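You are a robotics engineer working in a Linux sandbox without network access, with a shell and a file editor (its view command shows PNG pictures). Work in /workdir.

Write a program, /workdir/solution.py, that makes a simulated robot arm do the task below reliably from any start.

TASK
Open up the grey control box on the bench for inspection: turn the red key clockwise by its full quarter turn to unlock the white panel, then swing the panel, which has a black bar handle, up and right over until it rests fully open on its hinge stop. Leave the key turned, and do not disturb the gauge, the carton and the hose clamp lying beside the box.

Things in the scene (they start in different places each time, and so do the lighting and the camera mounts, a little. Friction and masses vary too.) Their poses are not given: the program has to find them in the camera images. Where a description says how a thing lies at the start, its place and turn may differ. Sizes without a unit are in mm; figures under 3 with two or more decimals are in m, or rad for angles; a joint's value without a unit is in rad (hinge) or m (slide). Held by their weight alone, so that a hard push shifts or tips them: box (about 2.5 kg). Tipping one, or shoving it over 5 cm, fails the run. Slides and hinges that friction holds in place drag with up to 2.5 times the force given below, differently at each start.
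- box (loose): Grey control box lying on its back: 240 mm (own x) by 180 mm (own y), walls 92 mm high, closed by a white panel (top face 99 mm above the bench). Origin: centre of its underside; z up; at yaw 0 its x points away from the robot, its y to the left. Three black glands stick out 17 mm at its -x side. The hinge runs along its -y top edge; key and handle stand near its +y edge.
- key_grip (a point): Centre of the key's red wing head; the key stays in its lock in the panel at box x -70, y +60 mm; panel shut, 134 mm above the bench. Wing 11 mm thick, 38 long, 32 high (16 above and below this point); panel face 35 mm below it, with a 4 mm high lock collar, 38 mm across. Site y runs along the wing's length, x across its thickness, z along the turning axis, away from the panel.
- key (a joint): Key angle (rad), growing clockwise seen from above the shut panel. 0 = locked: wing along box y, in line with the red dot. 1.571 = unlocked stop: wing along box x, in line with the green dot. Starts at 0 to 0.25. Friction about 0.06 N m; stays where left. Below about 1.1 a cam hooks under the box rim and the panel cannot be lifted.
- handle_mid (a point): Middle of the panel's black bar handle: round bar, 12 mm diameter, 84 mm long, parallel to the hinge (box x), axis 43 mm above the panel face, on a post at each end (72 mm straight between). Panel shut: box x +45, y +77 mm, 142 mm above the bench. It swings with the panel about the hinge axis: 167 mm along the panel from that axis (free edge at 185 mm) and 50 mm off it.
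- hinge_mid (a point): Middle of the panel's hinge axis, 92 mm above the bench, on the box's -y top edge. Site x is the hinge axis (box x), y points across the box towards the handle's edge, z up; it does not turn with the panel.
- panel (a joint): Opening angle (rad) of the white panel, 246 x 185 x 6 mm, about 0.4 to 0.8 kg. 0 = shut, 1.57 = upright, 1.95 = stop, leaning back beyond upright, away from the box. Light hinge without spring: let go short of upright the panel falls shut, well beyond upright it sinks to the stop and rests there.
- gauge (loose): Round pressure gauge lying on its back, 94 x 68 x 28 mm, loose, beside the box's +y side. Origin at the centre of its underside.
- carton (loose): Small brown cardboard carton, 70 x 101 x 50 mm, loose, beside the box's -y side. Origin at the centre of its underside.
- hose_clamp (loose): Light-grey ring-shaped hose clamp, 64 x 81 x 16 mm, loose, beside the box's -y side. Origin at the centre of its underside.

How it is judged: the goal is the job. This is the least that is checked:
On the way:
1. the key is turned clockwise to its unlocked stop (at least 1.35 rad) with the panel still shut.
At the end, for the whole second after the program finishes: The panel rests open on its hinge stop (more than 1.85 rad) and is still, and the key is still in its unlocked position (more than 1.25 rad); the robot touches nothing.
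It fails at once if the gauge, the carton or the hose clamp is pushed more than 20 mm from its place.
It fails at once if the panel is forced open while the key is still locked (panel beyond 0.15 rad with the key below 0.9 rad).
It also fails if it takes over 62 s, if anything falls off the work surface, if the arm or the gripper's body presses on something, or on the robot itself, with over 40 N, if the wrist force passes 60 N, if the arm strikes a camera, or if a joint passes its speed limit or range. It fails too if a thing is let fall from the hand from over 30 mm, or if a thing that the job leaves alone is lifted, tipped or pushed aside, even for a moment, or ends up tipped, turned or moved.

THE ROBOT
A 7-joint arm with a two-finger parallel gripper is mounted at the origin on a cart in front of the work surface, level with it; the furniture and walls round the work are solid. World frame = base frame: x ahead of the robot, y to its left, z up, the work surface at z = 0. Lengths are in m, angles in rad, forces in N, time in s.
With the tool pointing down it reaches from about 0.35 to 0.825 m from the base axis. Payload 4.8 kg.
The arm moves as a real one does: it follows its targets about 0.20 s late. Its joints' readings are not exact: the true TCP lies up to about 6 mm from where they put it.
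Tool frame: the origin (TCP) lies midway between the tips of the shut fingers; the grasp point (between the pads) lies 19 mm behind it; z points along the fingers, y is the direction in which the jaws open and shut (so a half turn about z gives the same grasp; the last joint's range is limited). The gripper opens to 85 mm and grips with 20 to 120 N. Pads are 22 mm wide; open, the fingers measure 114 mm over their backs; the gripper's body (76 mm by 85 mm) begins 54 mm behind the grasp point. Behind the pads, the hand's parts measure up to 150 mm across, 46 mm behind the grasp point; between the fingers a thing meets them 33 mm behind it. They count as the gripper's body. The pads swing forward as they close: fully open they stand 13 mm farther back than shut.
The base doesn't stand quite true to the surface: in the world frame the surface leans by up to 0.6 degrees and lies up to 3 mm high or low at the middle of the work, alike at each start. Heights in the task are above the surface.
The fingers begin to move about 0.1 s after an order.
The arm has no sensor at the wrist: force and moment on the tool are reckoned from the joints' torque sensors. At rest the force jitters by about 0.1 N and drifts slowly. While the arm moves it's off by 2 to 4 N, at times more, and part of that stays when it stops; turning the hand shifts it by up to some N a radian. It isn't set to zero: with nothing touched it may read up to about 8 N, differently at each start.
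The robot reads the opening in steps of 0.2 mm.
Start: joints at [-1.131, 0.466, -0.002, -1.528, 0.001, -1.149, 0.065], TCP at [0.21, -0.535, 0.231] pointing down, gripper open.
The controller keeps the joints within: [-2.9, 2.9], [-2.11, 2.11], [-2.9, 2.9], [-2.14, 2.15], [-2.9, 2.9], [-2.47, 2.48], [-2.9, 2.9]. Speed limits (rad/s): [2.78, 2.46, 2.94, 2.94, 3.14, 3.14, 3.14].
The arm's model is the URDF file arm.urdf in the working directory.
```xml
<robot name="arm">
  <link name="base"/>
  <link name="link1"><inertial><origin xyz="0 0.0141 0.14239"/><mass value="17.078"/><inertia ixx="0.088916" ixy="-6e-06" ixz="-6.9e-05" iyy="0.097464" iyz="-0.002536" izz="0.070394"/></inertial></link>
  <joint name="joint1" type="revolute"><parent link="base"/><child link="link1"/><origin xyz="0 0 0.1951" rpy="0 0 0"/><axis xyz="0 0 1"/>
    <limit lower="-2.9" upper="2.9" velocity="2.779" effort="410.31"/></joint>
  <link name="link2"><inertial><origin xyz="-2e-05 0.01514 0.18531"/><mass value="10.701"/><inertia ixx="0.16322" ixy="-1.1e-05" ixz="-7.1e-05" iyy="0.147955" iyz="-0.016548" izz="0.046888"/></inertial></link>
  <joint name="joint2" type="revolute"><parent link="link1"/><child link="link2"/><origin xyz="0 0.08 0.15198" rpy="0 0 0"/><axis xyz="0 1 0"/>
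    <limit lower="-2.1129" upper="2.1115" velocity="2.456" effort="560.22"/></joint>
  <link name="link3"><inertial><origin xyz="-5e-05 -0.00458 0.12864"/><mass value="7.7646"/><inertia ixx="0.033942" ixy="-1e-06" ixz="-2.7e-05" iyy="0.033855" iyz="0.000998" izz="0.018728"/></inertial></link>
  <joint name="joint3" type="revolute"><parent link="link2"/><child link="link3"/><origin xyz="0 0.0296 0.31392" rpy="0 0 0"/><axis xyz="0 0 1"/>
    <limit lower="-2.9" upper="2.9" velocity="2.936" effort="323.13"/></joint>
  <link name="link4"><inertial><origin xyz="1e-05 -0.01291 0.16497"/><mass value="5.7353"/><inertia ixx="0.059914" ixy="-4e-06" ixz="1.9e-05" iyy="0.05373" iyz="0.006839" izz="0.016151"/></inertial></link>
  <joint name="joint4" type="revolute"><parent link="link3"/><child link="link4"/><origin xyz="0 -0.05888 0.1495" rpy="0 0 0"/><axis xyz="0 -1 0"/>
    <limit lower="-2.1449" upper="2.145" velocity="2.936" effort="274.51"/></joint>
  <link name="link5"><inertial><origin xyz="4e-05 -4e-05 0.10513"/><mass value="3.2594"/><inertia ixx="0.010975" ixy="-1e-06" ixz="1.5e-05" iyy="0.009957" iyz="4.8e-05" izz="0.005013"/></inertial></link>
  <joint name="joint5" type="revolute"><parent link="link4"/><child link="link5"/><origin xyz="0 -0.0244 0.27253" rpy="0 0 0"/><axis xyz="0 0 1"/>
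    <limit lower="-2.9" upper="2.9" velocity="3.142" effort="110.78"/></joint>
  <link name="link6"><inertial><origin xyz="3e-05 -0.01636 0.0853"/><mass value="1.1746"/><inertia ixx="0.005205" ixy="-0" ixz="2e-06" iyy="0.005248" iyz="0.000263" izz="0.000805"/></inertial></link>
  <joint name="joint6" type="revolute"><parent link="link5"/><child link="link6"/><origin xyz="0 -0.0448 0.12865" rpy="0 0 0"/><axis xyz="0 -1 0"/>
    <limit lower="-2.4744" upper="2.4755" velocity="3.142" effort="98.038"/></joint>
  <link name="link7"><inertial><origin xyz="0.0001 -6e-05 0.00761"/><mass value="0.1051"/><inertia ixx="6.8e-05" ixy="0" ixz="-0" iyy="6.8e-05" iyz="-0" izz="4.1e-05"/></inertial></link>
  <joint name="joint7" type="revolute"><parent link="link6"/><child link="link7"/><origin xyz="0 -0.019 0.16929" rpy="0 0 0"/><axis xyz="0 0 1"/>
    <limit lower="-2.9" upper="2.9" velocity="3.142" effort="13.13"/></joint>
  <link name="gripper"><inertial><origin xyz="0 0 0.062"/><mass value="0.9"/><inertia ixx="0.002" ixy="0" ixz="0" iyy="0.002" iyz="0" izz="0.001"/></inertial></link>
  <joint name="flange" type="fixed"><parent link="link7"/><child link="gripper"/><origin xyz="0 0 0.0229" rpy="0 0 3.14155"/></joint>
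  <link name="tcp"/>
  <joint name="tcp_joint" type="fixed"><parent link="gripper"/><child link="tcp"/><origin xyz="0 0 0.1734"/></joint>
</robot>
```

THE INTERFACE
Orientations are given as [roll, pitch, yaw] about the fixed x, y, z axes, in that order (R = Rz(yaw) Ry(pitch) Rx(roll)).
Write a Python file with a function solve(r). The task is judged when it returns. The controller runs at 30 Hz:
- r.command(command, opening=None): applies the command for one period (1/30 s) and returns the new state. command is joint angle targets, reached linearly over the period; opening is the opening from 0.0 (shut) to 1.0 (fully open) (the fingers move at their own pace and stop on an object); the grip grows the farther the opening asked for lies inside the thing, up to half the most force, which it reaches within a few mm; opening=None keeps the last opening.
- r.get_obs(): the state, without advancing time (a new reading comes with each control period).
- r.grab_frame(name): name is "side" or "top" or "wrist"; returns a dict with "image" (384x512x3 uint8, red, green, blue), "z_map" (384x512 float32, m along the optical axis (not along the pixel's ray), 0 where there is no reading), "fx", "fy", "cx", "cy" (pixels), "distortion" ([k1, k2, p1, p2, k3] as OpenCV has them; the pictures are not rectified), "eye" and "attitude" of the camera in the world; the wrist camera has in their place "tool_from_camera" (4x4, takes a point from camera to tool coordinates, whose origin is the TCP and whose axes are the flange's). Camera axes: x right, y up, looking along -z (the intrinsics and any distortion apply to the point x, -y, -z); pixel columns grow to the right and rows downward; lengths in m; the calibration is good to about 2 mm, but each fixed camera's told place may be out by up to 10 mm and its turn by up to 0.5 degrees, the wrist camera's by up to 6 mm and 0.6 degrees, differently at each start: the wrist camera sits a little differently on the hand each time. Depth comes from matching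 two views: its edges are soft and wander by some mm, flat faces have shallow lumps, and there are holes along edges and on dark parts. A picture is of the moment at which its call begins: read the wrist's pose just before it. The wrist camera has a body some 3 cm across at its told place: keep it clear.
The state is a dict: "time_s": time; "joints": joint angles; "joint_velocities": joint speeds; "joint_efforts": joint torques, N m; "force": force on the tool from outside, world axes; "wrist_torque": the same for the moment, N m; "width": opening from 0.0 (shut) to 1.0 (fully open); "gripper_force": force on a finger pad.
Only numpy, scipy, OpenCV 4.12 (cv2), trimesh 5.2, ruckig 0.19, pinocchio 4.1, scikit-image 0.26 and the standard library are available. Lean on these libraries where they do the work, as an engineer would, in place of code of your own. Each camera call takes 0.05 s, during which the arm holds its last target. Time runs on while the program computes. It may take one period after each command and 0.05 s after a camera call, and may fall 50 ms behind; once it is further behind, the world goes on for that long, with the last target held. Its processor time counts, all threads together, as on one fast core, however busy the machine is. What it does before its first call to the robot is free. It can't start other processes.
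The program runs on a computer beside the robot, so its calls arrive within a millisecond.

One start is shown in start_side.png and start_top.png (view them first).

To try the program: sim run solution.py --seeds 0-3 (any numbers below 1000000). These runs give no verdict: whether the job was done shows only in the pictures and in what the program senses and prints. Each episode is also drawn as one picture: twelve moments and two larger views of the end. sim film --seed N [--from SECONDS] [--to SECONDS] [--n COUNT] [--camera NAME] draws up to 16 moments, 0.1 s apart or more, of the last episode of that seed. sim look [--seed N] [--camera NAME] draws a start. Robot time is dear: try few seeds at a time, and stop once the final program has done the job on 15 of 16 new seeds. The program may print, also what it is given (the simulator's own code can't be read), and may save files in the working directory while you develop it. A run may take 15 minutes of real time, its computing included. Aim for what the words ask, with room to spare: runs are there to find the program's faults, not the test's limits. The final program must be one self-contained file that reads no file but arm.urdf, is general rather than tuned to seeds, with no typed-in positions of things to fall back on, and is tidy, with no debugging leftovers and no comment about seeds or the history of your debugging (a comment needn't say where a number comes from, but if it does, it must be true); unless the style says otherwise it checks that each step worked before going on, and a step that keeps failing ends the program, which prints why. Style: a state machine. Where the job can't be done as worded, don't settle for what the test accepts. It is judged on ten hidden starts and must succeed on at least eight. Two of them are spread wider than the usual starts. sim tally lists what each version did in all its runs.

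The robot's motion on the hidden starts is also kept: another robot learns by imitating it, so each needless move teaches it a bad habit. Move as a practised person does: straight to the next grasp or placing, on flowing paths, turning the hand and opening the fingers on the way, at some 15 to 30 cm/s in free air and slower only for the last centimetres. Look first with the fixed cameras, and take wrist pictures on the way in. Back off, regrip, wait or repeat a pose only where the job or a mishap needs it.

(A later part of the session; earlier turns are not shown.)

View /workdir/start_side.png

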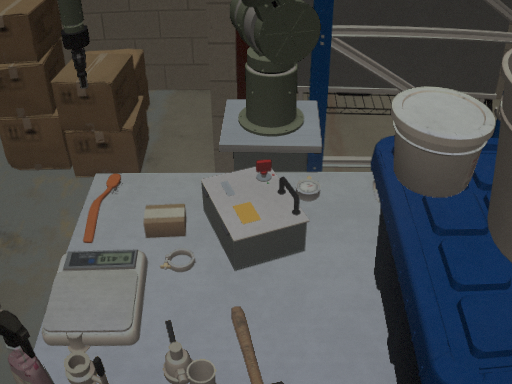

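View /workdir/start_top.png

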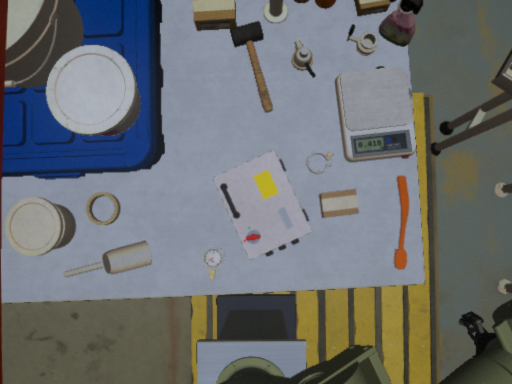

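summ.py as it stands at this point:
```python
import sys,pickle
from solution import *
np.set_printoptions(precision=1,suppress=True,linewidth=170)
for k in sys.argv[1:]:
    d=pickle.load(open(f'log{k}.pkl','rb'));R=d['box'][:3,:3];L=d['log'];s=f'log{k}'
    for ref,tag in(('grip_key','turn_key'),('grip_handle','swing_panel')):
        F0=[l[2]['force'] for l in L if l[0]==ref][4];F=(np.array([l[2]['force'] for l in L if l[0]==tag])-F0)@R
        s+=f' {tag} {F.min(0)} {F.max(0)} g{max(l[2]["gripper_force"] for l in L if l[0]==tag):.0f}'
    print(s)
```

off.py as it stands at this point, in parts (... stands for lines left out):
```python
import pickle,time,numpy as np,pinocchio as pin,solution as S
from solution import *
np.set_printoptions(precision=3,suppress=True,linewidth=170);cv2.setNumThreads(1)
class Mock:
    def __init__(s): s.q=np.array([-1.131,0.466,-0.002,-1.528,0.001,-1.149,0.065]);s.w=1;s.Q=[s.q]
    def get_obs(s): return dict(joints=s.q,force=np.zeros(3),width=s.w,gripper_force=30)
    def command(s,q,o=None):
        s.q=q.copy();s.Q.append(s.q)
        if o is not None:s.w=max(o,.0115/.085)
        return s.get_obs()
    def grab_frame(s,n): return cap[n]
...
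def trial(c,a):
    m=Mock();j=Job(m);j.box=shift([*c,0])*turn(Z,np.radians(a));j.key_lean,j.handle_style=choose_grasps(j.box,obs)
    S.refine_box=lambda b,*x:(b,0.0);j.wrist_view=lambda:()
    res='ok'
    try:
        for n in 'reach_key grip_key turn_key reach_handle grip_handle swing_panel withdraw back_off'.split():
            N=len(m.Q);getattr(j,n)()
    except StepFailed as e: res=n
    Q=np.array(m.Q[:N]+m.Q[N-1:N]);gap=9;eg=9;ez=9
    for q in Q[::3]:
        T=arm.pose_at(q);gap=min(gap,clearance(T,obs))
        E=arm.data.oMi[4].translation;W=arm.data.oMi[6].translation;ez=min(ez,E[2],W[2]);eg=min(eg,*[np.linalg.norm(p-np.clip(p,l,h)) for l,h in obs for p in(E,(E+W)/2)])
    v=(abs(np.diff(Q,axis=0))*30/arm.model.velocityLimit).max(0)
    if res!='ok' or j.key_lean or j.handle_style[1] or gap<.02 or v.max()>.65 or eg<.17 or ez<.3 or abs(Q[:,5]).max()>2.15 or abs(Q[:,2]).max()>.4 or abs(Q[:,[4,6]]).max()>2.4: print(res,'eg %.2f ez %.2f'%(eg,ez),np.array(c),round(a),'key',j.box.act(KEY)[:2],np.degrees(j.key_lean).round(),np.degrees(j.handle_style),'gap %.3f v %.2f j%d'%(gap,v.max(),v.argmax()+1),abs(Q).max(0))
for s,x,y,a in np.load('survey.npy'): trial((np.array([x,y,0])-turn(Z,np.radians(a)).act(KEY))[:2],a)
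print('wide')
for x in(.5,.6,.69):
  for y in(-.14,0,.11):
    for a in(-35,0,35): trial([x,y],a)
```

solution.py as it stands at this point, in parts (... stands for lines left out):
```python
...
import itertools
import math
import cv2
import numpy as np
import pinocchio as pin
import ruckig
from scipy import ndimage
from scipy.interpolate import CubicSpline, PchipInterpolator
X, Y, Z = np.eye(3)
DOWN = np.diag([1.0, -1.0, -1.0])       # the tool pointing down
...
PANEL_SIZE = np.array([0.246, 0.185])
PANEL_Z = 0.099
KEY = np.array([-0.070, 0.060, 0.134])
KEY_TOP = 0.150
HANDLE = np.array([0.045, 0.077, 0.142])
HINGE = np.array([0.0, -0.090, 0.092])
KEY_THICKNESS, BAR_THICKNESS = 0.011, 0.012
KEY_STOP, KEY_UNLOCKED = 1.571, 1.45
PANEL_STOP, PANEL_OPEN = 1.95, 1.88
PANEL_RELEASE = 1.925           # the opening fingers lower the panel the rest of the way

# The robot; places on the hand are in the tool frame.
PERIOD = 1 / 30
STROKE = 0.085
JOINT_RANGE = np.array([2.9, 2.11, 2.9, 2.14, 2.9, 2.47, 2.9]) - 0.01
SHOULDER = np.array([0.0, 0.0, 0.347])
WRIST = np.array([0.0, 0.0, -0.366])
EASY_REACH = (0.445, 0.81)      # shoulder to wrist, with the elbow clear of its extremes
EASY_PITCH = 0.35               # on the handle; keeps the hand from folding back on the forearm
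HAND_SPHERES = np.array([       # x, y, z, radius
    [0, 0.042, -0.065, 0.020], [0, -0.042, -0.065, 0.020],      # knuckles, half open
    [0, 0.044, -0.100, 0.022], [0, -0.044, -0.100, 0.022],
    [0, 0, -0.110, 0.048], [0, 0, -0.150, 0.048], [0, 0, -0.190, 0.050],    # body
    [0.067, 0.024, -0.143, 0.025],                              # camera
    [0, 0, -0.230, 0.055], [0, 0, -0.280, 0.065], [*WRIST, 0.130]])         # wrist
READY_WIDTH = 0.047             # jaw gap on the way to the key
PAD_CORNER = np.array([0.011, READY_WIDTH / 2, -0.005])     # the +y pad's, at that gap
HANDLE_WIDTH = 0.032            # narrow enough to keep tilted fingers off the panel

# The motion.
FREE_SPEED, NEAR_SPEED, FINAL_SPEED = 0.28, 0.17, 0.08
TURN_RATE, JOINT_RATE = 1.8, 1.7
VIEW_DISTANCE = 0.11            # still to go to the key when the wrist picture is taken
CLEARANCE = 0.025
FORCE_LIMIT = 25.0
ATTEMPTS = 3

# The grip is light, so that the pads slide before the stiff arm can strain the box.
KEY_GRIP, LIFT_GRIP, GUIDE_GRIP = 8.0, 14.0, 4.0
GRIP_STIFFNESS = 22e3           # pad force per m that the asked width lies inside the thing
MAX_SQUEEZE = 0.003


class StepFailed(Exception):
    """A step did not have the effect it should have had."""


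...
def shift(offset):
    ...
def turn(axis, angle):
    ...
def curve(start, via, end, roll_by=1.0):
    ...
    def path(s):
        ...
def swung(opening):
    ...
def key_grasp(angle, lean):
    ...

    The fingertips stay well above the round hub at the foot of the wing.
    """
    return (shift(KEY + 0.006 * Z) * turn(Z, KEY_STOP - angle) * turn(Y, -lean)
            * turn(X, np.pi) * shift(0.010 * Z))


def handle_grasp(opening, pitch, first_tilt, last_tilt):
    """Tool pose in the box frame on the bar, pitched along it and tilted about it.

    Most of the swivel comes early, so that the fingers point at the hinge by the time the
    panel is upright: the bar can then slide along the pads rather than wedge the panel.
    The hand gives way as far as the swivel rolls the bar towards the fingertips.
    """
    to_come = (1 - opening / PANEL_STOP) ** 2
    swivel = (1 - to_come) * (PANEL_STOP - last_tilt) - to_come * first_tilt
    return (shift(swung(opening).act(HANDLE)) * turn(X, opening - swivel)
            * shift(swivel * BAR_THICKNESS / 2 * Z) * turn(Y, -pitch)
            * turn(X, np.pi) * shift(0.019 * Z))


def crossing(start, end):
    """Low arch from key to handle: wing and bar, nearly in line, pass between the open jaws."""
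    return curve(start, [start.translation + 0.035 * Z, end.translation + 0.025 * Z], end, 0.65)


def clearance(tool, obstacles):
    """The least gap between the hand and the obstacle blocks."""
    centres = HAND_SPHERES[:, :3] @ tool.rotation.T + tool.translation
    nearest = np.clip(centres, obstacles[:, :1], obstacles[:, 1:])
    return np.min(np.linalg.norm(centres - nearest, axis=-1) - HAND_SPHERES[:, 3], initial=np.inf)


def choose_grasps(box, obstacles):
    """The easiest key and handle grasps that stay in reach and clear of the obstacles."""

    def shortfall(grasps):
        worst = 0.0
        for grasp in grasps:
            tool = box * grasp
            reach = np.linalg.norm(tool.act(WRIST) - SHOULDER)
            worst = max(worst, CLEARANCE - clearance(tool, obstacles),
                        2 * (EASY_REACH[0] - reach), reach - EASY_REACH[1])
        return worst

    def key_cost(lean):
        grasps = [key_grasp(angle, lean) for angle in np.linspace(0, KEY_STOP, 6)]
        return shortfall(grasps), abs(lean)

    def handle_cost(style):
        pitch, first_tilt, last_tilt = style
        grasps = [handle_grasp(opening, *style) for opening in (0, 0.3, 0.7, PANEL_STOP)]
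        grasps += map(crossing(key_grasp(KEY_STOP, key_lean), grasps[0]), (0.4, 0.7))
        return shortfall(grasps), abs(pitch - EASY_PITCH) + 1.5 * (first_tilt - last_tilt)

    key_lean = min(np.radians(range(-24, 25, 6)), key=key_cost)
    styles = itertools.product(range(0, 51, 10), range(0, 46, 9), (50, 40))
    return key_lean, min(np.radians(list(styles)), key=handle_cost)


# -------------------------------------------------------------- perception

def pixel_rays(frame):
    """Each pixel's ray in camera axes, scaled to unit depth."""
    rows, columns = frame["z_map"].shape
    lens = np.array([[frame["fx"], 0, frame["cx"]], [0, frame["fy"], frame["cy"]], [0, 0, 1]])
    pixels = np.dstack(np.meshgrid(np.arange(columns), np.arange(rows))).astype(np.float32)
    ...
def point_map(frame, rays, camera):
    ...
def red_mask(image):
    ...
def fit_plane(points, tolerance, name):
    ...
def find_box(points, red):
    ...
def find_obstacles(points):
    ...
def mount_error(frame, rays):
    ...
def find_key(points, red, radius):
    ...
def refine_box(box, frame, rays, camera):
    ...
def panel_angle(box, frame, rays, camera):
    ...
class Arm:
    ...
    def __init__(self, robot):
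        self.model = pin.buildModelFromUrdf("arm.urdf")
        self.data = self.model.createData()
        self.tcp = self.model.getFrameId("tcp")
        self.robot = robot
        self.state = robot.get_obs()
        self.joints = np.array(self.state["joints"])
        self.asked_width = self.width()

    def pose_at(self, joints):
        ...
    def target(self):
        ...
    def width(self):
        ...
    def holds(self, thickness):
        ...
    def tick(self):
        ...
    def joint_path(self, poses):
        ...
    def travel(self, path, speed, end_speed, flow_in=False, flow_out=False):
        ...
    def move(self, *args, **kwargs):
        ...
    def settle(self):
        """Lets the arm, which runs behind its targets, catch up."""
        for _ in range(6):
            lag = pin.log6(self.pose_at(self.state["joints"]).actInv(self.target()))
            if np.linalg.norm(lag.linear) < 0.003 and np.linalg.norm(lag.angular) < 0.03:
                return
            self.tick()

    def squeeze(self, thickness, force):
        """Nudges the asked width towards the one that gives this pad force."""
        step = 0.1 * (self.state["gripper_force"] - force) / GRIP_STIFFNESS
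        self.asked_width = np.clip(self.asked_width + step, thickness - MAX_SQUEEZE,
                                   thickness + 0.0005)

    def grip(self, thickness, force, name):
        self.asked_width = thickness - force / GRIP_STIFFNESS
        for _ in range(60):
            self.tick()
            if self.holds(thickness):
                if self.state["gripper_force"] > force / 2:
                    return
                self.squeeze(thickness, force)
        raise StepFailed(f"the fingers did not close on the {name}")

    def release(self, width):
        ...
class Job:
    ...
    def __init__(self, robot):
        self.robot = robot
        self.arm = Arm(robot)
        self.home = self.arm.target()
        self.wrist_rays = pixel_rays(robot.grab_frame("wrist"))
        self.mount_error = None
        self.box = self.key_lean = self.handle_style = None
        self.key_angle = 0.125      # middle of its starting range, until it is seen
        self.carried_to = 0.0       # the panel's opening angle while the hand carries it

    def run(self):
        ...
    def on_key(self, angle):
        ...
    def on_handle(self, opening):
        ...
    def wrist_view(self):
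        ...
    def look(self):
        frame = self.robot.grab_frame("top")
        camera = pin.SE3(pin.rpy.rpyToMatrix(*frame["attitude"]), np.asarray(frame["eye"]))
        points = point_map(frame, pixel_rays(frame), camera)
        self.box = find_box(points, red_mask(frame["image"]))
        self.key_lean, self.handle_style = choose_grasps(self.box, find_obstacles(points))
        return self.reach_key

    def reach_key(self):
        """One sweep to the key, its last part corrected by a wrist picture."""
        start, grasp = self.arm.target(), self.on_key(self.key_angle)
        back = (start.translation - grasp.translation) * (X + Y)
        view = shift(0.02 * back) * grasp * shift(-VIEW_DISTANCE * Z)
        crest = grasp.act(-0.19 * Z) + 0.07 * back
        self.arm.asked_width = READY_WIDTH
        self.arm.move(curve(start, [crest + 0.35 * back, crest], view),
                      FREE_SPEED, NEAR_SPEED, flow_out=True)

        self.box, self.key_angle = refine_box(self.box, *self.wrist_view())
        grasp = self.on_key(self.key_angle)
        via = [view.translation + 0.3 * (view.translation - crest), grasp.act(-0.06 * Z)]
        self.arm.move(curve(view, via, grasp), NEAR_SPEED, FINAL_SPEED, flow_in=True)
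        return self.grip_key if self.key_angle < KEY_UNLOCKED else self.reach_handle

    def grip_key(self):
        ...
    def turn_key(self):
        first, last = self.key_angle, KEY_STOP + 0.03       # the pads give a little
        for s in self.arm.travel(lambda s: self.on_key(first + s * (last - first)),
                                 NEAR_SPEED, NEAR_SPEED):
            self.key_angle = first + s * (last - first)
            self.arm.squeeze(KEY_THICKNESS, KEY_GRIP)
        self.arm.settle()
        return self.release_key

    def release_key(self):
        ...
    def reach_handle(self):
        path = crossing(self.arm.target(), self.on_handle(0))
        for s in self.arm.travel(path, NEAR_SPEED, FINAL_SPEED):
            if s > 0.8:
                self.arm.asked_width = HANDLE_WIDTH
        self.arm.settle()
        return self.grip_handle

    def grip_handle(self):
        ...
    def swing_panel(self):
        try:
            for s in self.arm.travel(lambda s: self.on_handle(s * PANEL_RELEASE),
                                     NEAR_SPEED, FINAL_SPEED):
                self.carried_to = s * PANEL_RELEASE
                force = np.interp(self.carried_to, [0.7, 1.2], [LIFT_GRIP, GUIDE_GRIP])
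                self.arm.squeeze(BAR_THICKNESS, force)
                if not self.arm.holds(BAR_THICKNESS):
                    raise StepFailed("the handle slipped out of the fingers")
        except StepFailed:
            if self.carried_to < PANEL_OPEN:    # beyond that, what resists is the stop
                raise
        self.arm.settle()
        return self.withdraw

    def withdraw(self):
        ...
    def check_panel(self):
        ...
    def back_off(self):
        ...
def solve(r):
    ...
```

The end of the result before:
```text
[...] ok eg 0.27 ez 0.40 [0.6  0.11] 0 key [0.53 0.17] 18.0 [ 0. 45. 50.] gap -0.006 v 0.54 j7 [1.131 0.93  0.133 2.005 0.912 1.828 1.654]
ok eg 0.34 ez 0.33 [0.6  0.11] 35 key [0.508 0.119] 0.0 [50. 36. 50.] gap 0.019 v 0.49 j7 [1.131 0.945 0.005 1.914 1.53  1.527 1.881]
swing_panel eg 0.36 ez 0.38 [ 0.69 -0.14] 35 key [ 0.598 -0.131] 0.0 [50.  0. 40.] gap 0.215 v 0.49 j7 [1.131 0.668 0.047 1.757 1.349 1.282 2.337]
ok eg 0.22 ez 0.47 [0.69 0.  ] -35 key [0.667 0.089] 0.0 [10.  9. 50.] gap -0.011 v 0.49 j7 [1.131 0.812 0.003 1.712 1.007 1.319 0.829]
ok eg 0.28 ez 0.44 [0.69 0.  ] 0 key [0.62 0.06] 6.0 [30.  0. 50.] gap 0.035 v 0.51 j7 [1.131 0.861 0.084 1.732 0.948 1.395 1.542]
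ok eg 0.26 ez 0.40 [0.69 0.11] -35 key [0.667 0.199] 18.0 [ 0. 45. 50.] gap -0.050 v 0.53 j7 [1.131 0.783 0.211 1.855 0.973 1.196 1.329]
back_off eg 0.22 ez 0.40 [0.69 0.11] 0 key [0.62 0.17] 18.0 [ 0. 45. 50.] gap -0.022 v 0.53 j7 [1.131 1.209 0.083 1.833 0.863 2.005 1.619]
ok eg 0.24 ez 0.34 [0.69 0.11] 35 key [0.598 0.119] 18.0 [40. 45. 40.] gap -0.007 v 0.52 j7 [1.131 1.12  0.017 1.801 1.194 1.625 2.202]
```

```bash
cd /workdir; sed -i 's/\[start.translation + 0.035 \* Z, end.translation + 0.025 \* Z\]/[start.translation + 0.035 * Z, end.act(-0.035 * Z)]/' solution.py
cat > fing.py <<'E'
from solution import *
def slab(x,y,z): return np.array(list(itertools.product(*[np.linspace(a,b,n) for (a,b),n in zip((x,y,z),(7,3,9))])))
def hand(w):
    h=w/2;f=np.vstack([slab((-11,11),(h,h+7.5),(-38,-1)),slab((-13,13),(h+6,h+14.5),(-45,-18)),slab((-19.5,19.5),(h+4,h+33),(-65,-50))])
    return np.vstack([f,f*[1,-1,1],slab((-38,38),(-42,42),(-130,-73))])/1e3
def seg(P,a,b):
    a,b=np.array(a),np.array(b);t=np.clip((P-a)@(b-a)/((b-a)@(b-a)),0,1);return np.linalg.norm(P-a-t[:,None]*(b-a),axis=1).min()-6
def bx(P,l,h): return np.linalg.norm(P-np.clip(P,l,h),axis=1).min()
def gaps(T,H):
    P=(H@T.rotation.T+T.translation)*1e3
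    return [min(seg(P,[3,77,99],[3,77,142]),seg(P,[87,77,99],[87,77,142]),seg(P,[3,77,142],[87,77,142])),min(bx(P,[-89,54.5,118],[-51,65.5,150]),bx(P,[-80,50,99],[-60,70,122])),bx(P,[-123,-90,93],[123,95,99])]
H47,H32=hand(47),hand(32)
for lean,*st in [(0,20,0,50),(0,0,0,40),(0,50,0,50),(0,50,0,40),(18,0,45,50),(6,20,45,50),(24,20,36,50),(0,50,36,50),(6,40,18,50),(18,40,45,40)]:
    r=np.radians(st);p=crossing(key_grasp(1.6,np.radians(lean)),handle_grasp(0,*r))
    a=np.min([gaps(p(s),H47 if s<.8 else H32) for s in np.linspace(0,1,50)],0)
    b=np.min([gaps(swung(1.95).inverse()*handle_grasp(1.925,*r)*shift(-d*Z),H32) for d in np.linspace(0,.07,15)],0)
    print(lean,st,'hop',a.round(),'withdraw',b.round())
E
python fing.py; python off.py | tail -n +10 | cut -c1-100 | head -16
```

```text
0 [20, 0, 50] hop [ 8. 13. 22.] withdraw [ 6. 67. 11.]
0 [0, 0, 40] hop [ 9. 13. 25.] withdraw [ 6. 85. 12.]
0 [50, 0, 50] hop [ 8. 13. 23.] withdraw [ 6. 37. 10.]
0 [50, 0, 40] hop [ 8. 13. 23.] withdraw [ 6. 39.  8.]
18 [0, 45, 50] hop [10. 14. 10.] withdraw [ 6. 84. 13.]
6 [20, 45, 50] hop [10. 11.  8.] withdraw [ 6. 67. 11.]
24 [20, 36, 50] hop [10. 13.  9.] withdraw [ 6. 67. 11.]
0 [50, 36, 50] hop [10.  9. 10.] withdraw [ 6. 37. 10.]
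6 [40, 18, 50] hop [ 9. 12. 14.] withdraw [ 6. 47. 10.]
18 [40, 45, 40] hop [10. 11.  8.] withdraw [ 6. 48.  9.]
ok eg 0.30 ez 0.44 [0.659 0.049] 14 key [0.577 0.091] 6.0 [30. 18. 50.] gap 0.025 v 0.51 j7 [1.131 0
ok eg 0.29 ez 0.37 [0.68  0.039] 28 key [0.59  0.059] 0.0 [50.  0. 50.] gap 0.033 v 0.51 j7 [1.131 1
ok eg 0.31 ez 0.46 [0.621 0.049] -7 key [0.558 0.117] 12.0 [20. 18. 50.] gap 0.026 v 0.53 j7 [1.131 
ok eg 0.32 ez 0.46 [0.579 0.035] -13 key [0.524 0.109] 6.0 [20.  0. 50.] gap 0.028 v 0.52 j7 [1.131 
ok eg 0.27 ez 0.40 [0.617 0.091] 2 key [0.545 0.148] 18.0 [ 0. 45. 50.] gap 0.012 v 0.54 j7 [1.131 1
ok eg 0.31 ez 0.41 [0.642 0.05 ] 16 key [0.558 0.088] 6.0 [40. 18. 50.] gap 0.025 v 0.51 j7 [1.131 0
ok eg 0.33 ez 0.46 [0.592 0.046] -4 key [0.527 0.111] 6.0 [20.  9. 50.] gap 0.026 v 0.52 j7 [1.131 0
ok eg 0.29 ez 0.39 [0.617 0.073] 11 key [0.537 0.119] 12.0 [10. 45. 50.] gap 0.025 v 0.53 j7 [1.131 
ok eg 0.33 ez 0.39 [0.57 0.08] -3 key [0.503 0.143] 6.0 [10. 45. 50.] gap 0.026 v 0.52 j7 [1.131 0.7
ok eg 0.29 ez 0.47 [0.657 0.037] 11 key [0.577 0.083] 6.0 [20.  9. 50.] gap 0.029 v 0.51 j7 [1.131 1
ok eg 0.37 ez 0.38 [0.551 0.082] -10 key [0.492 0.153] 6.0 [20. 45. 50.] gap 0.027 v 0.52 j7 [1.131 
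ok eg 0.35 ez 0.44 [0.566 0.059] 6 key [0.49  0.111] 0.0 [20. 27. 50.] gap 0.025 v 0.49 j7 [1.131 0.
ok eg 0.33 ez 0.41 [0.618 0.065] -4 key [0.553 0.13 ] 18.0 [20. 36. 50.] gap 0.029 v 0.53 j7 [1.131 
wide
ok eg 0.48 ez 0.39 [ 0.5  -0.14] 35 key [ 0.408 -0.131] 0.0 [40. 27. 40.] gap 0.268 v 0.49 j7 [1.131
ok eg 0.41 ez 0.46 [0.5 0. ] 35 key [0.408 0.009] 0.0 [20. 18. 40.] gap 0.136 v 0.49 j7 [1.131 1.017
```

```bash
cd /workdir; cat solution.py tail.py > t.py; sim run t.py --seeds 23,59,2; python summ.py $(ls log_*.pkl | sed 's/log//; s/.pkl//')
```

```text
seed 23: ran (14.48 s)
  peaks (forces smoothed over 0.04 s; joint_speed as a share of its limit): {'wrist_N': 24.98, 'joint_speed': 0.53}
  printed:
    Done: key turned to 1.60 rad, panel open at 1.95 rad.
    log _614_83 box [ 0.614  0.083 -0.005] yaw 0.4 mount [ 1.573 -1.895  8.106] lean 18.0 [ 0. 45. 50.]
seed 59: ran (14.35 s)
  peaks (forces smoothed over 0.04 s; joint_speed as a share of its limit): {'wrist_N': 23.4, 'joint_speed': 0.53}
  printed:
    Done: key turned to 1.59 rad, panel open at 1.95 rad.
    log _615_63 box [ 0.615  0.063 -0.004] yaw -5.7 mount [-1.838  0.665  1.071] lean 18.0 [10. 18. 50.]
seed 2: ran (20.38 s)
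  peaks (forces smoothed over 0.04 s; joint_speed as a share of its limit): {'wrist_N': 14.55, 'joint_speed': 0.48}
  printed:
    reach_handle failed: the path leaves the arm's reach
    Done: key turned to 1.58 rad, panel open at 1.94 rad.
    log _489_-48 box [ 0.489 -0.048 -0.003] yaw -10.6 mount [ 4.467 -2.005 -0.272] lean 0.0 [20.  0. 50.]
seed 2 drawn, picture: /workdir/pics/film_13_2.png
seed 23 drawn, picture: /workdir/pics/film_13_23.png
seed 59 drawn, picture: /workdir/pics/film_13_59.png
3 run
log_489_-48 turn_key [-0.3 -4.8 -0.1] [6.  1.3 5.9] g9 swing_panel [ -4.9  -6.3 -15.2] [ 5.2  7.  12.5] g14
log_614_83 turn_key [ -8.6  -7.4 -15.3] [ 5.   8.9 24.9] g16 swing_panel [ -3.2  -6.  -17.9] [ 8.   9.1 15.5] g16
log_615_63 turn_key [ -8.8  -4.2 -16.8] [ 6.1  9.6 23.6] g13 swing_panel [ -3.9  -7.5 -18.8] [4.5 6.3 8.1] g14
```

View /workdir/pics/film_13_23.png

```bash
cd /workdir; cat > rad.py <<'E'
import sys,pickle,dev
from solution import *
np.set_printoptions(precision=1,suppress=True,linewidth=190)
for k in sys.argv[1:]:
    d=pickle.load(open(f'log{k}.pkl','rb'));B=d['box'];Bi=np.linalg.inv(B);L=d['log'];F0=[l[2]['force'] for l in L if l[0]=='grip_handle'][1]
    S=[l for l in L if l[0]=='swing_panel'];bar=lambda q:(Bi@dev.fk(q[:7])@[0,0,-.016,1])[1:3]-HINGE[1:]
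    C=np.array([bar(l[1]) for l in S]);A=np.array([bar(l[2]['joints']) for l in S]);ca,aa=np.arctan2(C[:,1],C[:,0]),np.arctan2(A[:,1],A[:,0])
    F=((np.array([l[2]['force'] for l in S])-F0)@B[:3,:3])[:,1:]
    for n,v in(('ang',np.degrees(aa)-16.7),('dr',1e3*(np.hypot(*A.T)-np.interp(aa,ca,np.hypot(*C.T)))),('Fr',F[:,0]*np.cos(aa)+F[:,1]*np.sin(aa)),('Ft',-F[:,0]*np.sin(aa)+F[:,1]*np.cos(aa)),('g',[l[2]['gripper_force'] for l in S])): print('%4s'%n,' '.join('%5.1f'%x for x in v[6::3]))
    print(k,max(abs(l[1][3]) for l in L))
E
python rad.py _489_-48 _614_83 _615_63
```

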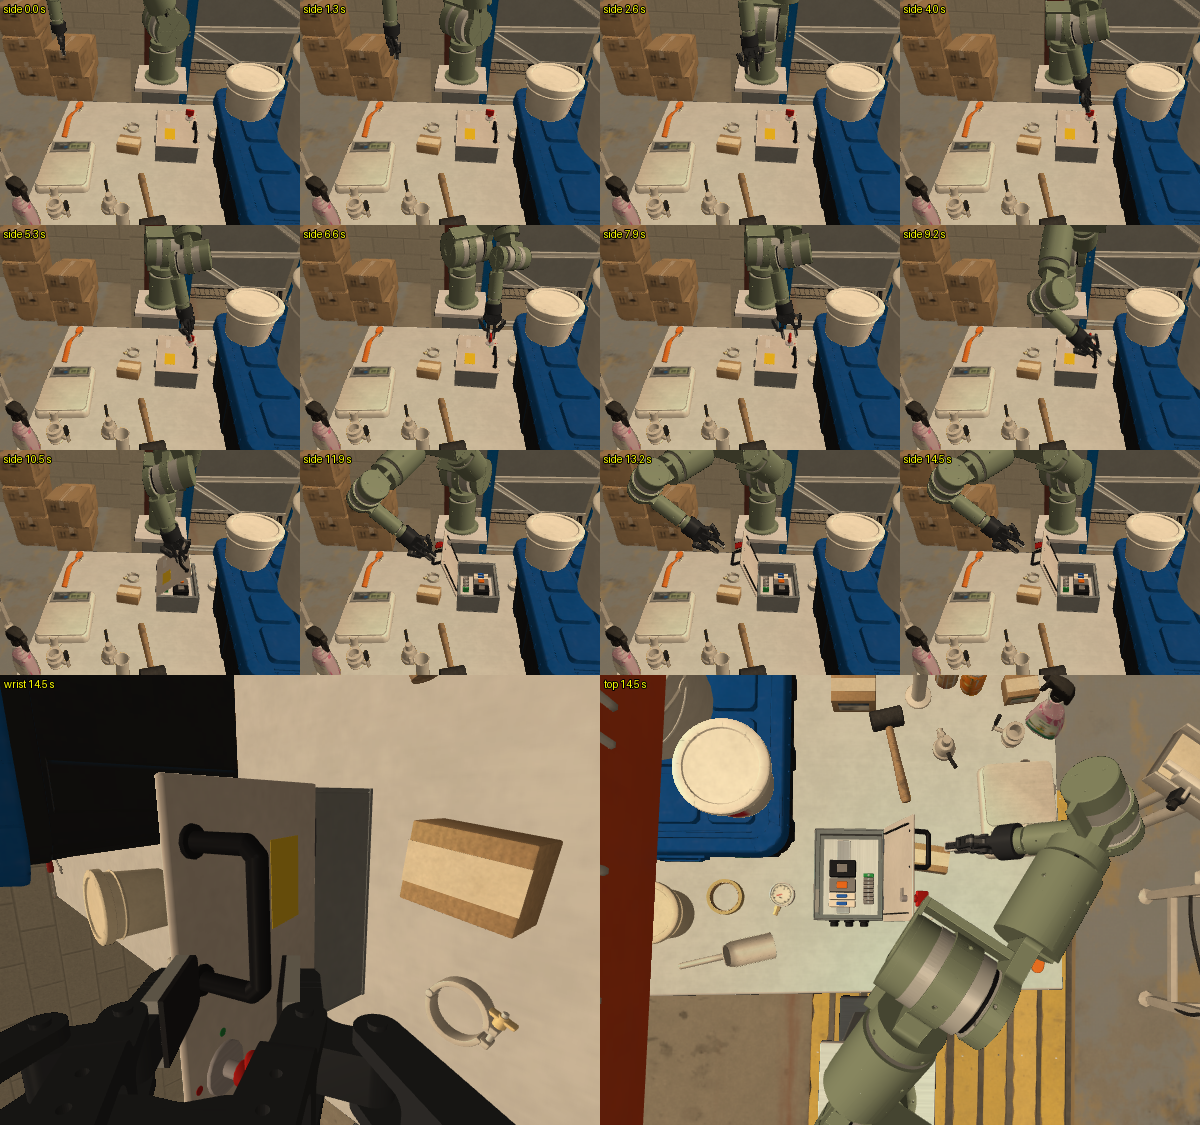

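```text
 ang  -0.8  -0.6   0.8   4.6  10.3  16.5  22.4  28.0  33.6  39.1  44.7  50.1  55.6  61.2  66.6  72.0  77.4  82.9  88.5  93.7  98.2 102.0 105.2 107.8 109.6 110.4 110.2
  dr   0.4   0.0  -3.5  -5.8  -5.1  -4.1  -3.6  -3.4  -3.2  -3.1  -3.2  -3.1  -2.9  -1.4   0.1   0.7   1.0   1.3   1.3   0.5  -0.7  -1.3  -1.6  -1.8  -2.3  -2.2  -1.5
  Fr   1.6   6.0   2.7  -0.2  -4.4  -3.2  -3.8  -2.3  -2.1  -1.3  -3.0  -0.4   1.1 -11.5 -14.6 -12.2   4.9   9.7  13.2  10.8  10.1   9.6   7.0   8.6   8.8  -2.5  -4.0
  Ft   1.8  -3.7  -1.2  -3.4  -4.6  -4.9  -3.1  -2.3  -3.9  -3.3  -2.7  -3.6  -2.1  -3.2  -0.7   1.1  -1.4  -1.3  -1.2  -0.0   0.0  -0.4   1.2   0.8   0.9   1.1   2.0
   g  11.2  11.8  12.4  13.0  12.9  13.0  13.2  13.3  13.4  13.5  13.5  13.5  13.6  12.3   9.7   7.6   7.1   6.5   6.0   5.4   5.0   4.7   4.4   4.4   4.4   3.9   3.6
_489_-48 2.124918493496974
 ang  -2.1  -2.1  -1.0   2.8   8.6  14.6  20.2  25.7  31.0  35.8  40.9  47.0  53.3  59.7  66.2  71.6  77.0  82.4  87.9  93.1  97.8 101.7 105.1 107.9 109.8
  dr  -0.5  -0.5  -2.8  -3.3  -2.5  -1.3  -1.1  -1.1  -1.7  -0.9  -0.3  -0.7  -0.7  -0.7   1.3   4.4   6.0   6.4   6.2   5.6   5.0   4.5   4.1   3.7   2.8
  Fr   1.3   5.4   3.5   1.4  -5.6  -4.8  -6.3  -6.3 -10.3  -9.0 -10.2 -14.0 -14.8 -17.4 -17.8 -11.0  -7.9  -5.9  -6.7  -7.0  -2.3  -3.3  -4.8  -0.2   8.8
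  Ft   4.1   0.3  -6.0  -6.0  -8.0  -8.7  -7.6  -7.3  -6.5  -8.0  -5.0  -6.5  -4.9  -4.6  -6.0  -2.9  -2.9  -1.9  -0.5  -1.1  -1.3  -1.0  -0.2  -0.8   0.2
   g  12.0  11.8  12.3  12.8  13.6  13.7  13.9  13.7  13.6  13.7  13.8  15.0  16.1  14.1   9.4   6.0   4.2   3.7   3.5   3.6   3.8   3.7   3.6   3.8   4.4
_614_83 2.010564562014643
 ang  -1.4  -1.1   0.3   3.8   8.9  14.6  20.2  26.0  32.0  38.4  44.7  50.3  56.0  61.6  67.4  73.0  78.4  83.9  89.3  94.6  99.2 103.0 106.2 108.8 110.7 111.6 111.5
  dr   0.1  -1.0  -4.2  -4.0  -2.8  -1.3   0.9   1.6   1.3   0.2  -0.6  -0.4  -0.3  -0.1   1.4   4.3   6.1   6.5   6.4   6.2   5.9   5.6   5.2   4.8   4.2   3.8   3.9
  Fr  -1.0   4.8   0.6  -3.3  -6.6  -7.4  -3.6  -7.5  -3.3  -1.4  -2.0  -1.8  -7.0 -10.8 -18.4 -15.5 -13.4  -7.0  -0.4   6.7   7.2   7.4   8.5   6.9   7.8   4.8  -4.7
  Ft  -2.8  -4.9  -7.7  -9.3  -8.9  -6.8  -5.5  -8.1  -5.9  -6.9  -6.7  -4.5  -5.5  -2.8  -2.4  -0.2  -2.5  -1.9  -0.3   0.6  -0.6   0.6   1.4   2.8   3.6   1.9   2.0
   g  11.0  11.8  12.5  12.8  13.0  13.2  13.3  13.3  13.5  13.8  13.9  13.7  13.3  12.8   9.8   7.4   6.6   6.1   5.6   5.0   4.5   4.2   4.1   4.0   3.9   3.8   3.4
_615_63 1.9924293610858657
```

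```bash
cd /workdir; python - <<'E'
s=open('solution.py').read()
def rep(a,b):
    global s
    assert s.count(a)==1,a
    s=s.replace(a,b)
a=s.index('def handle_grasp');b=s.index('def crossing')
s=s[:a]+'''def swivel(opening, first_tilt, last_tilt):
    """The angle by which the hand trails the panel's normal, about the bar.

    Most of it comes early, so that the fingers point at the hinge by the time the panel
    is upright: the bar can then slide along the pads rather than wedge the panel.
    """
    to_come = (1 - opening / PANEL_STOP) ** 2
    return (1 - to_come) * (PANEL_STOP - last_tilt) - to_come * first_tilt


def handle_grasp(opening, pitch, first_tilt, last_tilt):
    """Tool pose in the box frame on the bar, pitched along it and tilted about it."""
    angle = swivel(opening, first_tilt, last_tilt)
    rolled = min(angle, LOOSENING[1]) * BAR_THICKNESS / 2   # the gripped bar rolls on a pad
    return (shift(swung(opening).act(HANDLE)) * turn(X, opening - angle) * shift(rolled * Z)
            * turn(Y, -pitch) * turn(X, np.pi) * shift(0.019 * Z))


'''+s[b:]
a=s.index('def choose_grasps');b=s.index('# -------------------------------------------------------------- perception')
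s=s[:a]+'''def shortfall(box, grasps, obstacles, margin):
    """By how much the worst of the grasps lacks clearance or reach; zero if none does."""
    worst = 0.0
    for grasp in grasps:
        tool = box * grasp
        reach = np.linalg.norm(tool.act(WRIST) - SHOULDER)
        worst = max(worst, margin - clearance(tool, obstacles),
                    2 * (REACH[0] + margin - reach), reach - REACH[1])
    return worst


def choose_key_lean(box, obstacles):
    """The least lean with which the hand has room to turn the key."""
    def cost(lean):
        grasps = [key_grasp(angle, lean) for angle in np.linspace(0, KEY_STOP, 6)]
        return shortfall(box, grasps, obstacles, KEY_MARGIN), abs(lean)
    return min(np.radians(range(-24, 25, 6)), key=cost)


def choose_handle_style(box, obstacles, key_lean):
    """The easiest (pitch, first tilt, last tilt) with room to take the handle and swing it."""
    def cost(style):
        pitch, first_tilt, last_tilt = style
        grasps = [handle_grasp(opening, *style) for opening in (0, 0.3, 0.7, PANEL_STOP)]
        grasps += map(crossing(key_grasp(KEY_STOP, key_lean), grasps[0]), (0.5, 0.8))
        return (shortfall(box, grasps, obstacles, HANDLE_MARGIN),
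                abs(pitch - EASY_PITCH) + 1.5 * (first_tilt - last_tilt))
    styles = itertools.product(range(0, 51, 10), range(0, 46, 9), (50, 40))
    return min(np.radians(list(styles)), key=cost)


'''+s[b:]
rep("EASY_REACH = (0.445, 0.81)      # shoulder to wrist, with the elbow clear of its extremes","REACH = (0.425, 0.81)           # shoulder to wrist: elbow folded, elbow still well bent")
rep("CLEARANCE = 0.025\n","KEY_MARGIN, HANDLE_MARGIN = 0.012, 0.025\n")
rep("KEY_GRIP, LIFT_GRIP, GUIDE_GRIP = 8.0, 14.0, 4.0\n","KEY_GRIP, LIFT_GRIP, GUIDE_GRIP = 6.0, 15.0, 3.0\nLOOSENING = (0.35, 0.65)        # swivel angles between which lifting turns into guiding\n")
rep("KEY_STOP + 0.03 ","KEY_STOP + 0.02 ")
rep('''        self.key_lean, self.handle_style = choose_grasps(self.box, find_obstacles(points))
''','''        self.obstacles = find_obstacles(points)
        self.key_lean = choose_key_lean(self.box, self.obstacles)
''')
rep("self.box = self.key_lean","self.box = self.obstacles = self.key_lean")
rep('''        self.box, self.key_angle = refine_box(self.box, *self.wrist_view())
''','''        rough_key = self.box.act(KEY)
        self.box, self.key_angle = refine_box(self.box, *self.wrist_view())
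        self.obstacles += self.box.act(KEY) - rough_key     # they share the top camera's error
''')
rep('''        path = crossing(self''','''        self.handle_style = choose_handle_style(self.box, self.obstacles, self.key_lean)
        path = crossing(self''')
rep('''                force = np.interp(self.carried_to, [0.7, 1.2], [LIFT_GRIP, GUIDE_GRIP])
''','''                angle = swivel(self.carried_to, *self.handle_style[1:])
                force = np.interp(angle, LOOSENING, [LIFT_GRIP, GUIDE_GRIP])
''')
a=s.index('    def squeeze');b=s.index('        for _ in range(60)')
s=s[:a]+'''    def squeeze(self, thickness, force):
        """Nudges the asked width towards the one that gives this pad force."""
        change = force - self.asked_force + 0.05 * (force - self.state["gripper_force"])
        self.asked_force = force
        self.asked_width = np.clip(self.asked_width - change / GRIP_STIFFNESS,
                                   thickness - MAX_SQUEEZE, thickness - MIN_SQUEEZE)

    def grip(self, thickness, force, name):
        self.asked_width, self.asked_force = thickness - MIN_SQUEEZE - force / GRIP_STIFFNESS, force
'''+s[b:]
rep("        self.asked_width = self.width()\n","        self.asked_width, self.asked_force = self.width(), 0.0\n")
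rep("MAX_SQUEEZE = 0.003","MIN_SQUEEZE, MAX_SQUEEZE = 0.0001, 0.003")
open('solution.py','w').write(s)
s=open('off.py').read()
rep("class Mock","def choose_grasps(b,o):\n    l=choose_key_lean(b,o);return l,choose_handle_style(b,o,l)\nclass Mock")
rep("    S.refine_box","    j.obstacles=obs.copy();S.refine_box")
s=s[:s.index("for x in(.5")]+"for x in(.46,.47,.48):\n  for y in(-.12,-.06,0,.06):\n    for a in(-10,10): trial([x,y],a)\n"
open('off.py','w').write(s)
E
python off.py | tail -n +10 | cut -c1-140; sed -n '/^class Arm/,$p' solution.py
```

```text
ok eg 0.30 ez 0.44 [0.659 0.049] 14 key [0.577 0.091] 0.0 [30. 18. 50.] gap 0.015 v 0.49 j7 [1.131 0.978 0.029 1.784 0.973 1.605 1.595]
ok eg 0.31 ez 0.46 [0.621 0.049] -7 key [0.558 0.117] 12.0 [20. 18. 50.] gap 0.026 v 0.53 j7 [1.131 0.722 0.034 1.876 0.955 1.419 1.474]
ok eg 0.27 ez 0.40 [0.617 0.091] 2 key [0.545 0.148] 18.0 [ 0. 45. 50.] gap 0.012 v 0.53 j7 [1.131 1.036 0.117 1.983 0.871 1.923 1.714]
ok eg 0.31 ez 0.41 [0.642 0.05 ] 16 key [0.558 0.088] 0.0 [40. 18. 50.] gap 0.024 v 0.49 j7 [1.131 0.895 0.065 1.858 1.356 1.458 1.632]
ok eg 0.33 ez 0.46 [0.592 0.046] -4 key [0.527 0.111] 0.0 [20.  9. 50.] gap 0.018 v 0.49 j7 [1.131 0.719 0.029 1.845 0.933 1.463 1.222]
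ok eg 0.29 ez 0.39 [0.617 0.073] 11 key [0.537 0.119] 6.0 [10. 45. 50.] gap 0.018 v 0.52 j7 [1.131 1.075 0.007 1.848 0.885 1.907 1.621]
ok eg 0.33 ez 0.39 [0.57 0.08] -3 key [0.503 0.143] 0.0 [10. 45. 50.] gap 0.014 v 0.50 j7 [1.131 0.753 0.002 1.888 1.03  1.602 1.179]
ok eg 0.29 ez 0.46 [0.657 0.037] 11 key [0.577 0.083] 0.0 [20.  9. 50.] gap 0.022 v 0.49 j7 [1.131 1.067 0.009 1.779 0.864 1.784 1.556]
ok eg 0.36 ez 0.38 [0.551 0.082] -10 key [0.492 0.153] 0.0 [20. 45. 50.] gap 0.018 v 0.51 j7 [1.131 0.603 0.041 1.917 1.397 1.346 1.02 ]
ok eg 0.35 ez 0.44 [0.566 0.059] 6 key [0.49  0.111] 0.0 [20. 27. 50.] gap 0.025 v 0.49 j7 [1.131 0.795 0.019 1.884 0.876 1.598 1.384]
ok eg 0.32 ez 0.41 [0.618 0.065] -4 key [0.553 0.13 ] 12.0 [20. 36. 50.] gap 0.014 v 0.53 j7 [1.131 0.727 0.044 1.882 1.014 1.426 1.491]
wide
reach_key eg 0.70 ez 0.60 [ 0.46 -0.12] -10 key [ 0.401 -0.049] -12.0 [10.  0. 50.] gap 0.741 v 0.00 j1 [1.131 0.466 0.002 1.528 0.001 1.149
reach_key eg 0.70 ez 0.60 [ 0.46 -0.12] 10 key [ 0.381 -0.073] 0.0 [10.  9. 50.] gap 0.741 v 0.00 j1 [1.131 0.466 0.002 1.528 0.001 1.149 0.
ok eg 0.39 ez 0.47 [ 0.46 -0.06] -10 key [0.401 0.011] -12.0 [10.  0. 50.] gap 0.118 v 0.39 j7 [1.131 0.704 0.007 2.112 0.731 1.694 0.929]
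reach_key eg 0.70 ez 0.60 [ 0.46 -0.06] 10 key [ 0.381 -0.013] 0.0 [ 0.  0. 50.] gap 0.741 v 0.00 j1 [1.131 0.466 0.002 1.528 0.001 1.149 0.
ok eg 0.39 ez 0.47 [0.46 0.  ] -10 key [0.401 0.071] -6.0 [10.  0. 50.] gap 0.100 v 0.45 j7 [1.131 0.624 0.008 2.088 0.764 1.607 0.96 ]
reach_key eg 0.70 ez 0.60 [0.46 0.  ] 10 key [0.381 0.047] -24.0 [10.  0. 50.] gap 0.741 v 0.00 j1 [1.131 0.466 0.002 1.528 0.001 1.149 0.06
reach_key eg 0.70 ez 0.60 [0.46 0.06] 10 key [0.381 0.107] -18.0 [10.  0. 50.] gap 0.741 v 0.00 j1 [1.131 0.466 0.002 1.528 0.001 1.149 0.06
reach_key eg 0.70 ez 0.60 [ 0.47 -0.06] 10 key [ 0.391 -0.013] 0.0 [ 0.  0. 50.] gap 0.741 v 0.00 j1 [1.131 0.466 0.002 1.528 0.001 1.149 0.
reach_key eg 0.70 ez 0.60 [0.47 0.  ] 10 key [0.391 0.047] -24.0 [10.  0. 50.] gap 0.741 v 0.00 j1 [1.131 0.466 0.002 1.528 0.001 1.149 0.06
ok eg 0.38 ez 0.47 [0.47 0.06] 10 key [0.391 0.107] -12.0 [10.  0. 50.] gap 0.063 v 0.40 j7 [1.131 0.781 0.005 2.126 0.712 1.764 1.019]
reach_key eg 0.70 ez 0.60 [0.48 0.  ] 10 key [0.401 0.047] -24.0 [10.  0. 50.] gap 0.741 v 0.00 j1 [1.131 0.466 0.002 1.528 0.001 1.149 0.06
class Arm:
    """Moves the tool along Cartesian paths, watching the force, and works the fingers."""

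    def __init__(self, robot):
        self.model = pin.buildModelFromUrdf("arm.urdf")
        self.data = self.model.createData()
        self.tcp = self.model.getFrameId("tcp")
        self.robot = robot
        self.state = robot.get_obs()
        self.joints = np.array(self.state["joints"])
        self.asked_width, self.asked_force = self.width(), 0.0

    def pose_at(self, joints):
        pin.framesForwardKinematics(self.model, self.data, np.asarray(joints))
        return self.data.oMf[self.tcp].copy()

    def target(self):
        return self.pose_at(self.joints)

    def width(self):
        return self.state["width"] * STROKE

    def holds(self, thickness):
        return abs(self.width() - thickness) < 0.0025

    def tick(self):
        self.state = self.robot.command(self.joints, self.asked_width / STROKE)

    def joint_path(self, poses):
        """Joints for a chain of close poses that begins at the present target."""
        chain = [self.joints]
        for pose in poses[1:]:
            joints = chain[-1].copy()
            # Joint 7 does the twisting; the elbow swings out only when the wrist is near straight.
            mobility = np.array([1, 1, np.interp(abs(joints[5]), [0.4, 1], [0.4, 0]), 1, 0.7, 1, 20])
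            for _ in range(10):
                now = self.pose_at(joints)
                error = np.concatenate([pose.translation - now.translation,
                                        pin.log3(pose.rotation @ now.rotation.T)])
                if np.abs(error).max() < 1e-5:
                    break
                jacobian = pin.computeFrameJacobian(self.model, self.data, joints, self.tcp,
                                                    pin.LOCAL_WORLD_ALIGNED)
                joints += mobility * np.linalg.lstsq(jacobian * mobility, error, rcond=None)[0]
            if np.abs(error).max() > 1e-3 or np.any(np.abs(joints) > JOINT_RANGE):
                raise StepFailed("the path leaves the arm's reach")
            chain.append(joints)
        return np.array(chain)

    def travel(self, path, speed, end_speed, flow_in=False, flow_out=False):
        """Runs along a path, yielding its parameter after each period.

        With `flow_in` or `flow_out` the hand is under way at that end of the path.
        """
        knots = np.linspace(0, 1, 50)
        poses = [path(s) for s in knots]
        chain = self.joint_path(poses)
        steps = [a.actInv(b) for a, b in itertools.pairwise(poses)]
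        lengths = np.linalg.norm([step.translation for step in steps], axis=1)
        angles = np.linalg.norm([pin.log3(step.rotation) for step in steps], axis=1)
        pace = np.interp(lengths[::-1].cumsum()[::-1], [0.015, 0.07], [end_speed, speed])
        durations = np.linalg.norm([lengths / pace, angles / TURN_RATE,
                                    *np.diff(chain, axis=0).T / JOINT_RATE], ord=6, axis=0)
        clock = np.r_[0, np.cumsum(durations + 1e-6)]
        parameter, joints = PchipInterpolator(clock, knots), CubicSpline(knots, chain)

        request, timing = ruckig.InputParameter(1), ruckig.Trajectory(1)
        request.current_position, request.target_position = [0.0], [clock[-1]]
        request.current_velocity, request.target_velocity = [float(flow_in)], [float(flow_out)]
        request.max_velocity, request.max_acceleration, request.max_jerk = [1.0], [3.5], [25.0]
        ruckig.Ruckig(1).calculate(request, timing)

        rest_force = np.array(self.state["force"])
        for t in np.linspace(0, timing.duration, math.ceil(timing.duration / PERIOD) + 1)[1:]:
            s = float(parameter(timing.at_time(t)[0][0]))
            self.joints = joints(s)
            self.tick()
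            yield s
            if np.linalg.norm(self.state["force"]) > np.linalg.norm(rest_force) + FORCE_LIMIT:
                raise StepFailed("the hand met more resistance than it should")

    def move(self, *args, **kwargs):
        """Runs along a whole path; the arguments are those of `travel`."""
        for _ in self.travel(*args, **kwargs):
            pass

    def settle(self):
        """Lets the arm, which runs behind its targets, catch up."""
        for _ in range(6):
            lag = pin.log6(self.pose_at(self.state["joints"]).actInv(self.target()))
            if np.linalg.norm(lag.linear) < 0.003 and np.linalg.norm(lag.angular) < 0.03:
                return
            self.tick()

    def squeeze(self, thickness, force):
        """Nudges the asked width towards the one that gives this pad force."""
        change = force - self.asked_force + 0.05 * (force - self.state["gripper_force"])
        self.asked_force = force
        self.asked_width = np.clip(self.asked_width - change / GRIP_STIFFNESS,
                                   thickness - MAX_SQUEEZE, thickness - MIN_SQUEEZE)

    def grip(self, thickness, force, name):
        self.asked_width, self.asked_force = thickness - MIN_SQUEEZE - force / GRIP_STIFFNESS, force
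        for _ in range(60):
            self.tick()
            if self.holds(thickness):
                if self.state["gripper_force"] > force / 2:
                    return
                self.squeeze(thickness, force)
        raise StepFailed(f"the fingers did not close on the {name}")

    def release(self, width):
        self.asked_width = width
        for _ in range(40):
            self.tick()
            if self.width() > width - 0.008:
                return
        raise StepFailed("the fingers did not open")


# ----------------------------------------------------------- state machine

class Job:
    """Each state is a method that returns the next state, or None when the job is done."""

    def __init__(self, robot):
        self.robot = robot
        self.arm = Arm(robot)
        self.home = self.arm.target()
        self.wrist_rays = pixel_rays(robot.grab_frame("wrist"))
        self.mount_error = None
        self.box = self.obstacles = self.key_lean = self.handle_style = None
        self.key_angle = 0.125      # middle of its starting range, until it is seen
        self.carried_to = 0.0       # the panel's opening angle while the hand carries it

    def run(self):
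        state, failures = self.look, 0
        while state:
            try:
                state = state()
            except StepFailed as reason:
                failures += 1
                print(f"{state.__name__} failed: {reason}")
                if failures == ATTEMPTS:
                    print(f"Giving up after {ATTEMPTS} failures.")
                    return
                state = self.back_off

    def on_key(self, angle):
        return self.box * key_grasp(angle, self.key_lean)

    def on_handle(self, opening):
        return self.box * handle_grasp(opening, *self.handle_style)

    def wrist_view(self):
        """A wrist picture, its pixels' rays and the camera's corrected pose in the world."""
        tool = self.arm.pose_at(self.robot.get_obs()["joints"])
        frame = self.robot.grab_frame("wrist")
        if self.mount_error is None:
            self.mount_error = mount_error(frame, self.wrist_rays)
        mount = shift(self.mount_error) * pin.SE3(np.asarray(frame["tool_from_camera"]))
        return frame, self.wrist_rays, tool * mount

    def look(self):
        frame = self.robot.grab_frame("top")
        camera = pin.SE3(pin.rpy.rpyToMatrix(*frame["attitude"]), np.asarray(frame["eye"]))
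        points = point_map(frame, pixel_rays(frame), camera)
        self.box = find_box(points, red_mask(frame["image"]))
        self.obstacles = find_obstacles(points)
        self.key_lean = choose_key_lean(self.box, self.obstacles)
        return self.reach_key

    def reach_key(self):
        """One sweep to the key, its last part corrected by a wrist picture."""
        start, grasp = self.arm.target(), self.on_key(self.key_angle)
        back = (start.translation - grasp.translation) * (X + Y)
        view = shift(0.02 * back) * grasp * shift(-VIEW_DISTANCE * Z)
        crest = grasp.act(-0.19 * Z) + 0.07 * back
        self.arm.asked_width = READY_WIDTH
        self.arm.move(curve(start, [crest + 0.35 * back, crest], view),
                      FREE_SPEED, NEAR_SPEED, flow_out=True)

        rough_key = self.box.act(KEY)
        self.box, self.key_angle = refine_box(self.box, *self.wrist_view())
        self.obstacles += self.box.act(KEY) - rough_key     # they share the top camera's error
        grasp = self.on_key(self.key_angle)
        via = [view.translation + 0.3 * (view.translation - crest), grasp.act(-0.06 * Z)]
        self.arm.move(curve(view, via, grasp), NEAR_SPEED, FINAL_SPEED, flow_in=True)
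        return self.grip_key if self.key_angle < KEY_UNLOCKED else self.reach_handle

    def grip_key(self):
        self.arm.grip(KEY_THICKNESS, KEY_GRIP, "key")
        return self.turn_key

    def turn_key(self):
        first, last = self.key_angle, KEY_STOP + 0.02       # the pads give a little
        for s in self.arm.travel(lambda s: self.on_key(first + s * (last - first)),
                                 NEAR_SPEED, NEAR_SPEED):
            self.key_angle = first + s * (last - first)
            self.arm.squeeze(KEY_THICKNESS, KEY_GRIP)
        self.arm.settle()
        return self.release_key

    def release_key(self):
        self.arm.release(READY_WIDTH)
        frame, rays, camera = self.wrist_view()
        points = point_map(frame, rays, self.box.inverse() * camera)
        _, self.key_angle = find_key(points, red_mask(frame["image"]), 0.03)
        if self.key_angle < KEY_UNLOCKED:
            raise StepFailed(f"the key has only turned to {self.key_angle:.2f} rad")
        return self.reach_handle

    def reach_handle(self):
        self.handle_style = choose_handle_style(self.box, self.obstacles, self.key_lean)
        path = crossing(self.arm.target(), self.on_handle(0))
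        for s in self.arm.travel(path, NEAR_SPEED, FINAL_SPEED):
            if s > 0.8:
                self.arm.asked_width = HANDLE_WIDTH
        self.arm.settle()
        return self.grip_handle

    def grip_handle(self):
        self.arm.grip(BAR_THICKNESS, LIFT_GRIP, "handle")
        return self.swing_panel

    def swing_panel(self):
        try:
            for s in self.arm.travel(lambda s: self.on_handle(s * PANEL_RELEASE),
                                     NEAR_SPEED, FINAL_SPEED):
                self.carried_to = s * PANEL_RELEASE
                angle = swivel(self.carried_to, *self.handle_style[1:])
                force = np.interp(angle, LOOSENING, [LIFT_GRIP, GUIDE_GRIP])
                self.arm.squeeze(BAR_THICKNESS, force)
                if not self.arm.holds(BAR_THICKNESS):
                    raise StepFailed("the handle slipped out of the fingers")
        except StepFailed:
            if self.carried_to < PANEL_OPEN:    # beyond that, what resists is the stop
                raise
        self.arm.settle()
        return self.withdraw

    def withdraw(self):
        self.arm.release(HANDLE_WIDTH)
        self.carried_to = 0.0
        start = self.arm.target()
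        self.arm.move(curve(start, [], start * shift(-0.07 * Z)), NEAR_SPEED, NEAR_SPEED)
        return self.check_panel

    def check_panel(self):
        opening = panel_angle(self.box, *self.wrist_view())
        if opening < PANEL_OPEN:
            raise StepFailed(f"the panel has only opened to {opening:.2f} rad")
        print(f"Done: key turned to {self.key_angle:.2f} rad, panel open at {opening:.2f} rad.")
        return None

    def back_off(self):
        """After a mishap: set the panel down, let go and clear the top camera's view."""
        if self.carried_to and self.arm.holds(BAR_THICKNESS):
            self.arm.move(lambda s: self.on_handle((1 - s) * self.carried_to),
                          NEAR_SPEED, FINAL_SPEED)
        self.carried_to = 0.0
        start = self.arm.target()
        if np.linalg.norm(start.translation - self.home.translation) > 0.01:
            self.arm.release(max(HANDLE_WIDTH, self.arm.width()))
            clear = start.act(-0.12 * Z)
            via = [clear, clear, clear + 0.08 * Z, self.home.translation + 0.2 * X + 0.1 * Z]
            self.arm.move(curve(start, via, self.home), FREE_SPEED, FREE_SPEED)
        self.mount_error = None
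        return self.look


def solve(r):
    cv2.setNumThreads(1)
    Job(r).run()
```

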